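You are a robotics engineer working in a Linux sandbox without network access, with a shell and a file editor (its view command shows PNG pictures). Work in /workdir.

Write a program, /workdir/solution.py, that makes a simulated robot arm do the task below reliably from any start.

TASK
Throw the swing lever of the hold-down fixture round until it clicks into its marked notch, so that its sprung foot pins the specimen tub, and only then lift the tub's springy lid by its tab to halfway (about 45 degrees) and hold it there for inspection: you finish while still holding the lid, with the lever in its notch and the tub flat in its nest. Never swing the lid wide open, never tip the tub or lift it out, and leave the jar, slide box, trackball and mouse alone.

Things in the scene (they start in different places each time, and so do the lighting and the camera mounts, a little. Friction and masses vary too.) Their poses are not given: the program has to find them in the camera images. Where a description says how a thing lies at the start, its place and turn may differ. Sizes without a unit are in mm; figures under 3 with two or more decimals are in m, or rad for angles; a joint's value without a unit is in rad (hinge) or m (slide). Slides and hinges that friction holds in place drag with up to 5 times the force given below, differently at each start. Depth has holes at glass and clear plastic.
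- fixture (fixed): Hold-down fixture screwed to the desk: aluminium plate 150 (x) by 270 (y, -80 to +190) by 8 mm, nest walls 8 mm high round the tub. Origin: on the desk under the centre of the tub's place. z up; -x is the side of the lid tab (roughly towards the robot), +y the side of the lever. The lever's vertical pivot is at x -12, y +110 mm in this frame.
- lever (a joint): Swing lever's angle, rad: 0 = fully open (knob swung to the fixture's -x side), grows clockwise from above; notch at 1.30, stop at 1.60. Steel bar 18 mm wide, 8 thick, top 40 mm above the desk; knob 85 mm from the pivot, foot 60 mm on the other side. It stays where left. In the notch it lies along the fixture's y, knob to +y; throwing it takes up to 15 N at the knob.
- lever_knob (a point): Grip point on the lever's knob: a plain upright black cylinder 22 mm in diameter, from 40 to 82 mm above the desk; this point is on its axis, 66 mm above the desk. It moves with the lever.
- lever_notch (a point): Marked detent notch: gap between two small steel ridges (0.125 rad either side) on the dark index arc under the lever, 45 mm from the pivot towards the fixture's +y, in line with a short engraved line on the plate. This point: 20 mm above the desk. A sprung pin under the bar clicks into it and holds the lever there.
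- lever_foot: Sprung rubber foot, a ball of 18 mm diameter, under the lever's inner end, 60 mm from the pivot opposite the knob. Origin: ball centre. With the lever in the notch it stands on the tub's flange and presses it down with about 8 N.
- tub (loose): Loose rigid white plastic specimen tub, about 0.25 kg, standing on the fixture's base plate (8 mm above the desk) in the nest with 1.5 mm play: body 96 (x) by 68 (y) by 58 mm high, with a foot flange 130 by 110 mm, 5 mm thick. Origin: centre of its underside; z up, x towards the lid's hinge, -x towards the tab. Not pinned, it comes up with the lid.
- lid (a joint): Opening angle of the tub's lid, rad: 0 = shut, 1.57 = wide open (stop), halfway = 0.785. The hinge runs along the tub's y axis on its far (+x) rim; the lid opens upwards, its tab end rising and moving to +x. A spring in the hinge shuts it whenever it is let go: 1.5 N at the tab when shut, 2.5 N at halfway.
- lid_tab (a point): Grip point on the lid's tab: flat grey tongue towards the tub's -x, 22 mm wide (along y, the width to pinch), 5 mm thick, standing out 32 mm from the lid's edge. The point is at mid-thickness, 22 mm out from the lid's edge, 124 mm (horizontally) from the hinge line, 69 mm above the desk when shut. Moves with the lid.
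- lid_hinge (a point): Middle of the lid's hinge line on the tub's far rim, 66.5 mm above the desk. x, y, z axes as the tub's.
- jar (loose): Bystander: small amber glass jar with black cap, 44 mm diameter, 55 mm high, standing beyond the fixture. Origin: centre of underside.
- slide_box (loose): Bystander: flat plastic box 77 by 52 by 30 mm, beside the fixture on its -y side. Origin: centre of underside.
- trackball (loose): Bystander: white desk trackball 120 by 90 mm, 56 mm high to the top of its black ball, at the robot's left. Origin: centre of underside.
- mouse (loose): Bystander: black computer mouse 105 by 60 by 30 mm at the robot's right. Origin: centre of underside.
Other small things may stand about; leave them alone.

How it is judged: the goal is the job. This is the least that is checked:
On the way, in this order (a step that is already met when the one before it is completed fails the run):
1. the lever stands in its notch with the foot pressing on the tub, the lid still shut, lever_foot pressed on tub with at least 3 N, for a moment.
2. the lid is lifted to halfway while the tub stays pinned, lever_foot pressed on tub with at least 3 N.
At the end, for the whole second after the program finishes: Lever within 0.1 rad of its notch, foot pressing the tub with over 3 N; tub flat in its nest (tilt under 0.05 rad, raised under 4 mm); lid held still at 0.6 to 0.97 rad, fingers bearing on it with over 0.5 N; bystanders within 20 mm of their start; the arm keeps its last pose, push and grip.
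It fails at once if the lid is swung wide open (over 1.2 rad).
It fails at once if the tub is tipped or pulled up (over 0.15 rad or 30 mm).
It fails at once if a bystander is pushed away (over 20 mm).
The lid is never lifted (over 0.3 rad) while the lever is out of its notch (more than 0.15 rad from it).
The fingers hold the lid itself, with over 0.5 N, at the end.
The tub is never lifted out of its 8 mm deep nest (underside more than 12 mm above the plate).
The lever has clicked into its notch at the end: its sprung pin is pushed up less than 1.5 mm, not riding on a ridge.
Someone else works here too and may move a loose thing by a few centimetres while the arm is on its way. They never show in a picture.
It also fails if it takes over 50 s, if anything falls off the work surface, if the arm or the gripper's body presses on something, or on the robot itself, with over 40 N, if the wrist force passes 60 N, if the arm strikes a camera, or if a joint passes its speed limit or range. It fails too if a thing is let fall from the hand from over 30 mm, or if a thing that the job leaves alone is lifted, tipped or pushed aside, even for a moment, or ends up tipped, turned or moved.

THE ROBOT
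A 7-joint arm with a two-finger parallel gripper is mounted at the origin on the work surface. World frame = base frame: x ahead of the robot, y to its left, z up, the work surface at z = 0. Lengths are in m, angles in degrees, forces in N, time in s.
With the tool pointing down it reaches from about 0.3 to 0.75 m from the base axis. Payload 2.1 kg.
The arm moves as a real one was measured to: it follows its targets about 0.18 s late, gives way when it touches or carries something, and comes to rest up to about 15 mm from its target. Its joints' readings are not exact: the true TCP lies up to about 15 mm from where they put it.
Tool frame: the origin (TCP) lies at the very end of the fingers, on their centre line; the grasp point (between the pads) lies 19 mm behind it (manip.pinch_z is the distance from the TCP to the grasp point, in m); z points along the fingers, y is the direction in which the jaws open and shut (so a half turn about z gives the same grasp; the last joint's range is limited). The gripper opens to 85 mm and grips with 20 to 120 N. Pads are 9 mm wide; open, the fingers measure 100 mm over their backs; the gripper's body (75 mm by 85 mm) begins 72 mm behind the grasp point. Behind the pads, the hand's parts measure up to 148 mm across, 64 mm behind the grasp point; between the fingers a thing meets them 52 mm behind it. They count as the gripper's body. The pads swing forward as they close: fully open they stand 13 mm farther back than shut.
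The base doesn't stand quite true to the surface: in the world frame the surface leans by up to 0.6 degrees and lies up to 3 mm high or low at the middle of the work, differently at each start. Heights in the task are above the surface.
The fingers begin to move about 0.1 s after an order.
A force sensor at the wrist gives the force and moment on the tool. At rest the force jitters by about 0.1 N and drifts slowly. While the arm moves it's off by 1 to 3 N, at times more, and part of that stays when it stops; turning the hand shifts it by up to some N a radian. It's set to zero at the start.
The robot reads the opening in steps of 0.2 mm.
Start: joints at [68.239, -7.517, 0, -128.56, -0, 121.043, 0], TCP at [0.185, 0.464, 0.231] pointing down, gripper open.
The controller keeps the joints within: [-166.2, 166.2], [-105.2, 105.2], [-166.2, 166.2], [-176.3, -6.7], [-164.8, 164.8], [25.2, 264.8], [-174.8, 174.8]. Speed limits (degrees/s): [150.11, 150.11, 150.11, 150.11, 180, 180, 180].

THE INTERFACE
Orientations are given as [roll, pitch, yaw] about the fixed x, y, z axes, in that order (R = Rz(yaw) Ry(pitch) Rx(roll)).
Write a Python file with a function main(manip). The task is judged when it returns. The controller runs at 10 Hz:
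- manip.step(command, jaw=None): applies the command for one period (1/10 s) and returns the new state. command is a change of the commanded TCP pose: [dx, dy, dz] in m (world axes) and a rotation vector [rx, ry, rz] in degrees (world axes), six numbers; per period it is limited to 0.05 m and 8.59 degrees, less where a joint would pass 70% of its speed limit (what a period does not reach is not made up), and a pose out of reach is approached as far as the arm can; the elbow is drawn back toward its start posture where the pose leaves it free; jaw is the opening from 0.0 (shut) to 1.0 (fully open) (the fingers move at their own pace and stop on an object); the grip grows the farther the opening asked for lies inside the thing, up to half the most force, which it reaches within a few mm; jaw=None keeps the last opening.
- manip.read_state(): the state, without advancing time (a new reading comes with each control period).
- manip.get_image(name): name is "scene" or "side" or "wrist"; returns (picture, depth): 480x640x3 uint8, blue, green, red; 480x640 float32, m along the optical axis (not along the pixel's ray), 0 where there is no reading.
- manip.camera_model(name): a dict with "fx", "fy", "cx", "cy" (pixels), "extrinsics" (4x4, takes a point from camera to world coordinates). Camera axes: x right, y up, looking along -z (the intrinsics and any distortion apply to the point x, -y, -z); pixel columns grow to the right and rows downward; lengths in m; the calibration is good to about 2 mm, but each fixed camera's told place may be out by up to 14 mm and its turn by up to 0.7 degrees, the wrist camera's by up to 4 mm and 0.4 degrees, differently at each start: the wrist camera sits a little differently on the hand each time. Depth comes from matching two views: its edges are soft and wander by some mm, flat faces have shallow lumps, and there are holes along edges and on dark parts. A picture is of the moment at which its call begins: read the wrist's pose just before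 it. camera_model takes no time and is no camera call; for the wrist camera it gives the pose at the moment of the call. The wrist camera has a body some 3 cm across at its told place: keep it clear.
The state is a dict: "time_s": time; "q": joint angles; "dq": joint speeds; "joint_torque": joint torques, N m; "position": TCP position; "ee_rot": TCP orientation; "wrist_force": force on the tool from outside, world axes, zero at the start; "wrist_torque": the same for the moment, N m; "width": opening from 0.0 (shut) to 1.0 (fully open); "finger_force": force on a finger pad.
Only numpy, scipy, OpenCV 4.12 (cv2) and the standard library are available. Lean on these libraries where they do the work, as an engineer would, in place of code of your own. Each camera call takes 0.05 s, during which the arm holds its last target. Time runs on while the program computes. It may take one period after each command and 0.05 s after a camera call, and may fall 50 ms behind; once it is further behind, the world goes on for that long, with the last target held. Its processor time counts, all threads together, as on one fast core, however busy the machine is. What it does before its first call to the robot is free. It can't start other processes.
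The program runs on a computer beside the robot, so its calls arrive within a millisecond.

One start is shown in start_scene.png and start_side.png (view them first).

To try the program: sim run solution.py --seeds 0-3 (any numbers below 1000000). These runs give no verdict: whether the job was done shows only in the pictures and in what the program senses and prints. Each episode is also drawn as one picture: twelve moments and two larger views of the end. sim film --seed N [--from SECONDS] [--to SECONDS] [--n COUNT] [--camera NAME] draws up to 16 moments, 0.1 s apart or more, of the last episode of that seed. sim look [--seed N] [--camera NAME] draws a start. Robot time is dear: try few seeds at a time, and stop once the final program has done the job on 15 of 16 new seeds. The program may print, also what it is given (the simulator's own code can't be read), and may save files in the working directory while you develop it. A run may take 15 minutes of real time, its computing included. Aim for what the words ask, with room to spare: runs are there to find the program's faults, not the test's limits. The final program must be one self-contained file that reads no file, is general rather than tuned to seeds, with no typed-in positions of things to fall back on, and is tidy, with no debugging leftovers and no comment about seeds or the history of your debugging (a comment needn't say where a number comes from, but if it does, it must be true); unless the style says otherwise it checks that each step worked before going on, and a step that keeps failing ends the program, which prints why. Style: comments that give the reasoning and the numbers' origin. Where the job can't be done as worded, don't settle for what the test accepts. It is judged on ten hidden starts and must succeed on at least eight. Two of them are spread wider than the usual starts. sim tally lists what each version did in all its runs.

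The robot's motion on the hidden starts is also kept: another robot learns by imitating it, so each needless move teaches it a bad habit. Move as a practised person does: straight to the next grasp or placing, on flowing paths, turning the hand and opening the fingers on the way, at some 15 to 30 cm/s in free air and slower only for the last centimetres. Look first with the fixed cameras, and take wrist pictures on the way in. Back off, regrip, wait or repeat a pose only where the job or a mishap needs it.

View /workdir/start_scene.png

View /workdir/start_side.png

```bash
cd /workdir; ls -la; sim --help; sim run --help; sim look --help; sim film --help; nproc; python3 -c "import matplotlib; print(1)"
```

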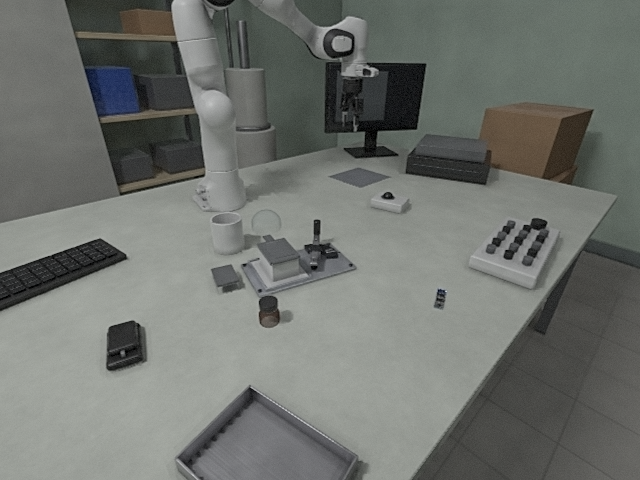

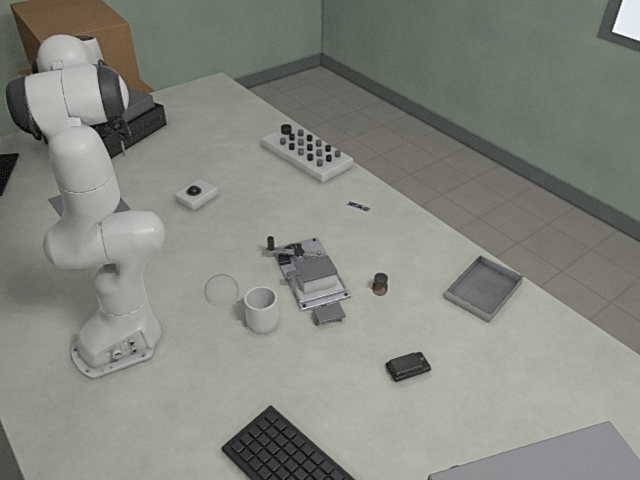

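```text
total 800
drwxr-xr-x  3 agent agent   4096 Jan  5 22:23 .
drwxr-xr-x 23 root  root    4096 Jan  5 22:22 ..
drwxr-xr-x  2 agent agent   4096 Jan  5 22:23 pics
-rw-r--r--  1 agent agent 409130 Jan  1  1970 start_scene.png
-rw-r--r--  1 agent agent 394932 Jan  1  1970 start_side.png
usage: sim [-h] {run,look,film,tally} ...

positional arguments:
  {run,look,film,tally}

options:
  -h, --help            show this help message and exit
usage: sim run [-h] [--seeds SEEDS] [--film] program

positional arguments:
  program

options:
  -h, --help     show this help message and exit
  --seeds SEEDS
  --film
usage: sim look [-h] [--seed SEED] [--camera CAMERA]

options:
  -h, --help       show this help message and exit
  --seed SEED
  --camera CAMERA
usage: sim film [-h] [--seed SEED] [--from START] [--to STOP] [--n N]
                [--camera CAMERA]

options:
  -h, --help       show this help message and exit
  --seed SEED
  --from START
  --to STOP
  --n N
  --camera CAMERA
4
Traceback (most recent call last):
  File "<string>", line 1, in <module>
    import matplotlib; print(1)
    ^^^^^^^^^^^^^^^^^
ModuleNotFoundError: No module named 'matplotlib'
```

```bash
cd /workdir; mkdir -p d; cat > grab.py <<'E'
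import numpy as np, pickle, time, os
def main(m):
    out={'st':m.read_state(),'pinch':m.pinch_z}
    for n in ('scene','side','wrist'):
        out[n]=(m.camera_model(n),)+tuple(m.get_image(n))
    k=len([f for f in os.listdir('d') if f.startswith('g')])
    nm='d/g_%d.pkl'%(int(abs(out['scene'][0]['extrinsics'][0][3])*1e6))
    pickle.dump(out,open(nm,'wb'))
    print(nm,out['st'],m.pinch_z,[out[n][0] for n in ('scene','side','wrist')], [a for a in dir(m) if a[0]!='_'])
E
sim run grab.py --seeds 0-5; ls d pics
```

```text
seed 0: ran (1.45 s)
  peaks (forces smoothed over 0.04 s; joint_speed as a share of its limit): {'wrist_N': 0.05, 'joint_speed': 0.0}
  printed:
    d/g_1077487.pkl {'time_s': 0.0, 'q': array([ 6.82390584e+01, -7.56958411e+00,  3.91639163e-04, -1.28510557e+02,
           -2.43482873e-06,  1.21033824e+02,  3.78677114e-04]), 'dq': array([-0.04151765, -0.01943748, -0.05020935, -0.01069185,  0.03120633,
            0.0485411 ,  0.00798177]), 'joint_torque': array([ -0.08052803, -26.32515635,  -0.2008168 ,  22.89982532,
             0.68175109,   2.33448375,   0.1532033 ]), 'position': array([0.18551687, 0.4647527 , 0.23215562]), 'ee_rot': array([ 1.79999947e+02, -9.28516483e-02,  6.82390693e+01]), 'wrist_force': array([0., 0., 0.]), 'wrist_torque': array([-0.00275461, -0.00178178, -0.00414337]), 'finger_force': 0.0, 'width': 1.0009133489461357} 0.0187 [{'fx': 345.39711827860197, 'fy': 345.39711827860197, 'cx': 325.08690314606247, 'cy': 242.24076222397656, 'extrinsics': array([[ 0.75106588, -0.34102055,  0.56533621,  1.07748726],
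           [ 0.66019881,  0.37997399, -0.6478868 , -0.61100135],
           [ 0.00612966,  0.85983996,  0.51052686,  0.51610304],
           [ 0.        ,  0.        ,  0.        ,  1.        ]])}, {'fx': 579.0632848189402, 'fy': 579.0632848189402, 'cx': 323.2184410618096, 'cy': 231.59382197169316, 'extrinsics': array([[ 0.77735045,  0.40857743, -0.47832078, -0.2227061 ],
           [-0.62905714,  0.50045504, -0.59483768, -1.07816872],
           [-0.00365921,  0.76328844,  0.6460475 ,  1.1698172 ],
           [ 0.        ,  0.        ,  0.        ,  1.        ]])}, {'fx': 532.3806566264783, 'fy': 532.3806566264783, 'cx': 324.49065229884724, 'cy': 239.8135508987141, 'extrinsics': array([[-9.28545436e-01, -3.57110109e-01, -1.01369338e-01,
             1.43845254e-01],
           [ 3.71218217e-01, -8.93723215e-01, -2.51904447e-01,
             3.99781819e-01],
           [-6.38505799e-04, -2.71534869e-01,  9.62428391e-01,
             4.04988811e-01],
           [ 0.00000000e+00,  0.00000000e+00,  0.00000000e+00,
             1.00000000e+00]])}] ['Unreachable', 'camera_model', 'get_image', 'pinch_z', 'read_state', 'step']
seed 1: ran (1.45 s)
  peaks (forces smoothed over 0.04 s; joint_speed as a share of its limit): {'wrist_N': 0.07, 'joint_speed': 0.0}
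  printed:
    d/g_1087522.pkl {'time_s': 0.0, 'q': array([ 6.82393168e+01, -7.56893239e+00,  5.39507422e-05, -1.28510655e+02,
            6.93555809e-05,  1.21034641e+02, -9.83290398e-05]), 'dq': array([-0.0455163 ,  0.01046581,  0.04607982,  0.04829472,  0.02179538,
            0.05239607,  0.02382283]), 'joint_torque': array([ -0.2239539 , -26.0697126 ,  -0.35537128,  22.99464079,
             0.7023362 ,   2.3614662 ,   0.15254323]), 'position': array([0.18551805, 0.46475479, 0.2321504 ]), 'ee_rot': array([-1.79999948e+02, -9.29181052e-02,  6.82394329e+01]), 'wrist_force': array([0., 0., 0.]), 'wrist_torque': array([ 0.00408872, -0.00935479,  0.00276771]), 'finger_force': 0.0, 'width': 1.0009133489461357} 0.0187 [{'fx': 345.39711827860197, 'fy': 345.39711827860197, 'cx': 325.08690314606247, 'cy': 242.24076222397656, 'extrinsics': array([[ 0.76097294, -0.30925826,  0.5703328 ,  1.08752261],
           [ 0.64876755,  0.35653989, -0.67229456, -0.62694141],
           [ 0.00456625,  0.88161138,  0.47195393,  0.46668881],
           [ 0.        ,  0.        ,  0.        ,  1.        ]])}, {'fx': 579.0632848189402, 'fy': 579.0632848189402, 'cx': 323.2184410618096, 'cy': 231.59382197169316, 'extrinsics': array([[ 0.75915451,  0.4461409 , -0.4739649 , -0.213248  ],
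           [-0.65031043,  0.48859437, -0.58169742, -1.05749197],
           [-0.02794243,  0.74982253,  0.6610487 ,  1.1952175 ],
           [ 0.        ,  0.        ,  0.        ,  1.        ]])}, {'fx': 532.3806566264783, 'fy': 532.3806566264783, 'cx': 324.49065229884724, 'cy': 239.8135508987141, 'extrinsics': array([[-9.28545638e-01, -3.57109763e-01, -1.01368706e-01,
             1.43840157e-01],
           [ 3.71217712e-01, -8.93723876e-01, -2.51902845e-01,
             3.99786196e-01],
           [-6.38667500e-04, -2.71533147e-01,  9.62428876e-01,
             4.04989052e-01],
           [ 0.00000000e+00,  0.00000000e+00,  0.00000000e+00,
             1.00000000e+00]])}] ['Unreachable', 'camera_model', 'get_image', 'pinch_z', 'read_state', 'step']
seed 2: ran (1.45 s)
  peaks (forces smoothed over 0.04 s; joint_speed as a share of its limit): {'wrist_N': 0.05, 'joint_speed': 0.0}
  printed:
    d/g_1093268.pkl {'time_s': 0.0, 'q': array([ 6.82396473e+01, -7.56943032e+00,  2.06683667e-04, -1.28510609e+02,
           -1.97466421e-04,  1.21034619e+02,  6.56561939e-05]), 'dq': array([ 0.03619056,  0.02823938,  0.0323021 , -0.05501521,  0.02575777,
           -0.01158432,  0.00033361]), 'joint_torque': array([ -0.0452173 , -26.37666952,  -0.18289776,  22.88358806,
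             0.68760493,   2.33173034,   0.12942085]), 'position': array([0.1855155 , 0.464757  , 0.23215508]), 'ee_rot': array([ 1.79999804e+02, -9.34406071e-02,  6.82398884e+01]), 'wrist_force': array([0., 0., 0.]), 'wrist_torque': array([ 0.00102973,  0.00537216, -0.00292588]), 'finger_force': 0.0, 'width': 1.0009133489461357} 0.0187 [{'fx': 345.39711827860197, 'fy': 345.39711827860197, 'cx': 325.08690314606247, 'cy': 242.24076222397656, 'extrinsics': array([[ 0.74144389, -0.33431251,  0.58180417,  1.09326897],
           [ 0.67091669,  0.38417893, -0.63425337, -0.5989353 ],
           [-0.01147807,  0.86060542,  0.50914297,  0.49094808],
           [ 0.        ,  0.        ,  0.        ,  1.        ]])}, {'fx': 579.0632848189402, 'fy': 579.0632848189402, 'cx': 323.2184410618096, 'cy': 231.59382197169316, 'extrinsics': array([[ 0.7654135 ,  0.41474766, -0.49206356, -0.22675235],
           [-0.64349817,  0.50185228, -0.57797439, -1.05765695],
           [ 0.00722969,  0.7590314 ,  0.65101387,  1.20225206],
           [ 0.        ,  0.        ,  0.        ,  1.        ]])}, {'fx': 532.3806566264783, 'fy': 532.3806566264783, 'cx': 324.49065229884724, 'cy': 239.8135508987141, 'extrinsics': array([[-9.28545428e-01, -3.57110166e-01, -1.01369216e-01,
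             1.43829645e-01],
           [ 3.71218239e-01, -8.93723263e-01, -2.51904243e-01,
             3.99788563e-01],
           [-6.38460852e-04, -2.71534635e-01,  9.62428457e-01,
             4.04995916e-01],
           [ 0.00000000e+00,  0.00000000e+00,  0.00000000e+00,
             1.00000000e+00]])}] ['Unreachable', 'camera_model', 'get_image', 'pinch_z', 'read_state', 'step']
seed 3: ran (1.45 s)
  peaks (forces smoothed over 0.04 s; joint_speed as a share of its limit): {'wrist_N': 0.05, 'joint_speed': 0.0}
  printed:
    d/g_1091039.pkl {'time_s': 0.0, 'q': array([ 6.82394038e+01, -7.56945813e+00, -1.62602774e-03, -1.28510669e+02,
            3.94880358e-04,  1.21034273e+02,  1.40639469e-04]), 'dq': array([ 0.009622  ,  0.02673804,  0.01158871, -0.03673107,  0.01950572,
           -0.03985053, -0.00852476]), 'joint_torque': array([  0.21994281, -26.34684724,   0.10131532,  22.86951969,
             0.69191403,   2.34565602,   0.15682135]), 'position': array([0.18552898, 0.46474925, 0.23215431]), 'ee_rot': array([-1.79999447e+02, -9.30615483e-02,  6.82374473e+01]), 'wrist_force': array([0., 0., 0.]), 'wrist_torque': array([-0.00272122, -0.00378298, -0.00578484]), 'finger_force': 0.0, 'width': 1.0009133489461357} 0.0187 [{'fx': 345.39711827860197, 'fy': 345.39711827860197, 'cx': 325.08690314606247, 'cy': 242.24076222397656, 'extrinsics': array([[ 0.74288484, -0.35108215,  0.56996793,  1.09103901],
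           [ 0.66940895,  0.38488527, -0.63541717, -0.61057993],
           [ 0.00371136,  0.85358342,  0.52094297,  0.49729589],
           [ 0.        ,  0.        ,  0.        ,  1.        ]])}, {'fx': 579.0632848189402, 'fy': 579.0632848189402, 'cx': 323.2184410618096, 'cy': 231.59382197169316, 'extrinsics': array([[ 0.76390682,  0.40372335, -0.50344199, -0.25515993],
           [-0.64494821,  0.50433888, -0.57418124, -1.04348845],
           [ 0.02209499,  0.76331497,  0.64564856,  1.16357015],
           [ 0.        ,  0.        ,  0.        ,  1.        ]])}, {'fx': 532.3806566264783, 'fy': 532.3806566264783, 'cx': 324.49065229884724, 'cy': 239.8135508987141, 'extrinsics': array([[-9.28535344e-01, -3.57135481e-01, -1.01372397e-01,
             1.43852140e-01],
           [ 3.71243467e-01, -8.93713515e-01, -2.51901650e-01,
             3.99780993e-01],
           [-6.34864801e-04, -2.71533425e-01,  9.62428800e-01,
             4.04990039e-01],
           [ 0.00000000e+00,  0.00000000e+00,  0.00000000e+00,
             1.00000000e+00]])}] ['Unreachable', 'camera_model', 'get_image', 'pinch_z', 'read_state', 'step']
seed 4: ran (1.45 s)
  peaks (forces smoothed over 0.04 s; joint_speed as a share of its limit): {'wrist_N': 0.08, 'joint_speed': 0.0}
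  printed:
    d/g_1095645.pkl {'time_s': 0.0, 'q': array([ 6.82393793e+01, -7.56891681e+00,  1.36467117e-04, -1.28510265e+02,
            1.23213666e-04,  1.21034491e+02, -4.04650519e-04]), 'dq': array([-0.01995286,  0.00352861, -0.00252525,  0.0168945 ,  0.02136094,
           -0.01316453,  0.02029569]), 'joint_torque': array([ -0.14851542, -26.10200339,  -0.30558796,  22.97466126,
             0.67959619,   2.38395417,   0.12360288]), 'position': array([0.18551749, 0.46475726, 0.23215316]), 'ee_rot': array([-1.79999913e+02, -9.31429298e-02,  6.82398558e+01]), 'wrist_force': array([0., 0., 0.]), 'wrist_torque': array([ 0.01074486, -0.00771741,  0.01153875]), 'finger_force': 0.0, 'width': 1.0009133489461357} 0.0187 [{'fx': 345.39711827860197, 'fy': 345.39711827860197, 'cx': 325.08690314606247, 'cy': 242.24076222397656, 'extrinsics': array([[ 0.73377753, -0.31838187,  0.60016958,  1.09564509],
           [ 0.67911576,  0.3688207 , -0.63464406, -0.58560367],
           [-0.0192958 ,  0.87327216,  0.48685049,  0.50378098],
           [ 0.        ,  0.        ,  0.        ,  1.        ]])}, {'fx': 579.0632848189402, 'fy': 579.0632848189402, 'cx': 323.2184410618096, 'cy': 231.59382197169316, 'extrinsics': array([[ 0.79277979,  0.40984148, -0.45114317, -0.20075458],
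           [-0.60944073,  0.52200713, -0.59673323, -1.0859114 ],
           [-0.00906608,  0.74802307,  0.6636108 ,  1.21232779],
           [ 0.        ,  0.        ,  0.        ,  1.        ]])}, {'fx': 532.3806566264783, 'fy': 532.3806566264783, 'cx': 324.49065229884724, 'cy': 239.8135508987141, 'extrinsics': array([[-9.28545656e-01, -3.57109807e-01, -1.01368390e-01,
             1.43840886e-01],
           [ 3.71217668e-01, -8.93723987e-01, -2.51902517e-01,
             3.99785035e-01],
           [-6.38502439e-04, -2.71532725e-01,  9.62428995e-01,
             4.04988815e-01],
           [ 0.00000000e+00,  0.00000000e+00,  0.00000000e+00,
             1.00000000e+00]])}] ['Unreachable', 'camera_model', 'get_image', 'pinch_z', 'read_state', 'step']
seed 5: ran (1.45 s)
  peaks (forces smoothed over 0.04 s; joint_speed as a share of its limit): {'wrist_N': 0.06, 'joint_speed': 0.0}
  printed:
    d/g_1087633.pkl {'time_s': 0.0, 'q': array([ 6.82394322e+01, -7.56972547e+00,  6.70330402e-05, -1.28511022e+02,
            1.68935133e-04,  1.21033970e+02, -4.63088359e-04]), 'dq': array([-0.02172345, -0.02715671,  0.01224053, -0.01689649,  0.01906955,
           -0.06310505, -0.02435167]), 'joint_torque': array([ -0.09136687, -26.42143052,  -0.22987499,  22.84629884,
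             0.6714442 ,   2.32458739,   0.16238231]), 'position': array([0.18551489, 0.46475087, 0.23215334]), 'ee_rot': array([-1.79999865e+02, -9.26735432e-02,  6.82398747e+01]), 'wrist_force': array([0., 0., 0.]), 'wrist_torque': array([-0.00090806,  0.0024306 ,  0.00389628]), 'finger_force': 0.0, 'width': 1.0009133489461357} 0.0187 [{'fx': 345.39711827860197, 'fy': 345.39711827860197, 'cx': 325.08690314606247, 'cy': 242.24076222397656, 'extrinsics': array([[ 0.75313557, -0.33747665,  0.56470906,  1.08763355],
           [ 0.6575914 ,  0.36141857, -0.66102206, -0.61953044],
           [ 0.01898317,  0.86918705,  0.49411893,  0.49333855],
           [ 0.        ,  0.        ,  0.        ,  1.        ]])}, {'fx': 579.0632848189402, 'fy': 579.0632848189402, 'cx': 323.2184410618096, 'cy': 231.59382197169316, 'extrinsics': array([[ 0.75860802,  0.43141477, -0.48825727, -0.24427179],
           [-0.65094152,  0.46952981, -0.59650389, -1.07249234],
           [-0.02808925,  0.77033957,  0.63701487,  1.18851936],
           [ 0.        ,  0.        ,  0.        ,  1.        ]])}, {'fx': 532.3806566264783, 'fy': 532.3806566264783, 'cx': 324.49065229884724, 'cy': 239.8135508987141, 'extrinsics': array([[-9.28545374e-01, -3.57110221e-01, -1.01369516e-01,
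             1.43833195e-01],
           [ 3.71218374e-01, -8.93723025e-01, -2.51904890e-01,
             3.99787109e-01],
           [-6.38459345e-04, -2.71535347e-01,  9.62428256e-01,
             4.04994523e-01],
           [ 0.00000000e+00,  0.00000000e+00,  0.00000000e+00,
             1.00000000e+00]])}] ['Unreachable', 'camera_model', 'get_image', 'pinch_z', 'read_state', 'step']
6 run
d:
g_1077487.pkl
g_1087522.pkl
g_1087633.pkl
g_1091039.pkl
g_1093268.pkl
g_1095645.pkl

pics:
```

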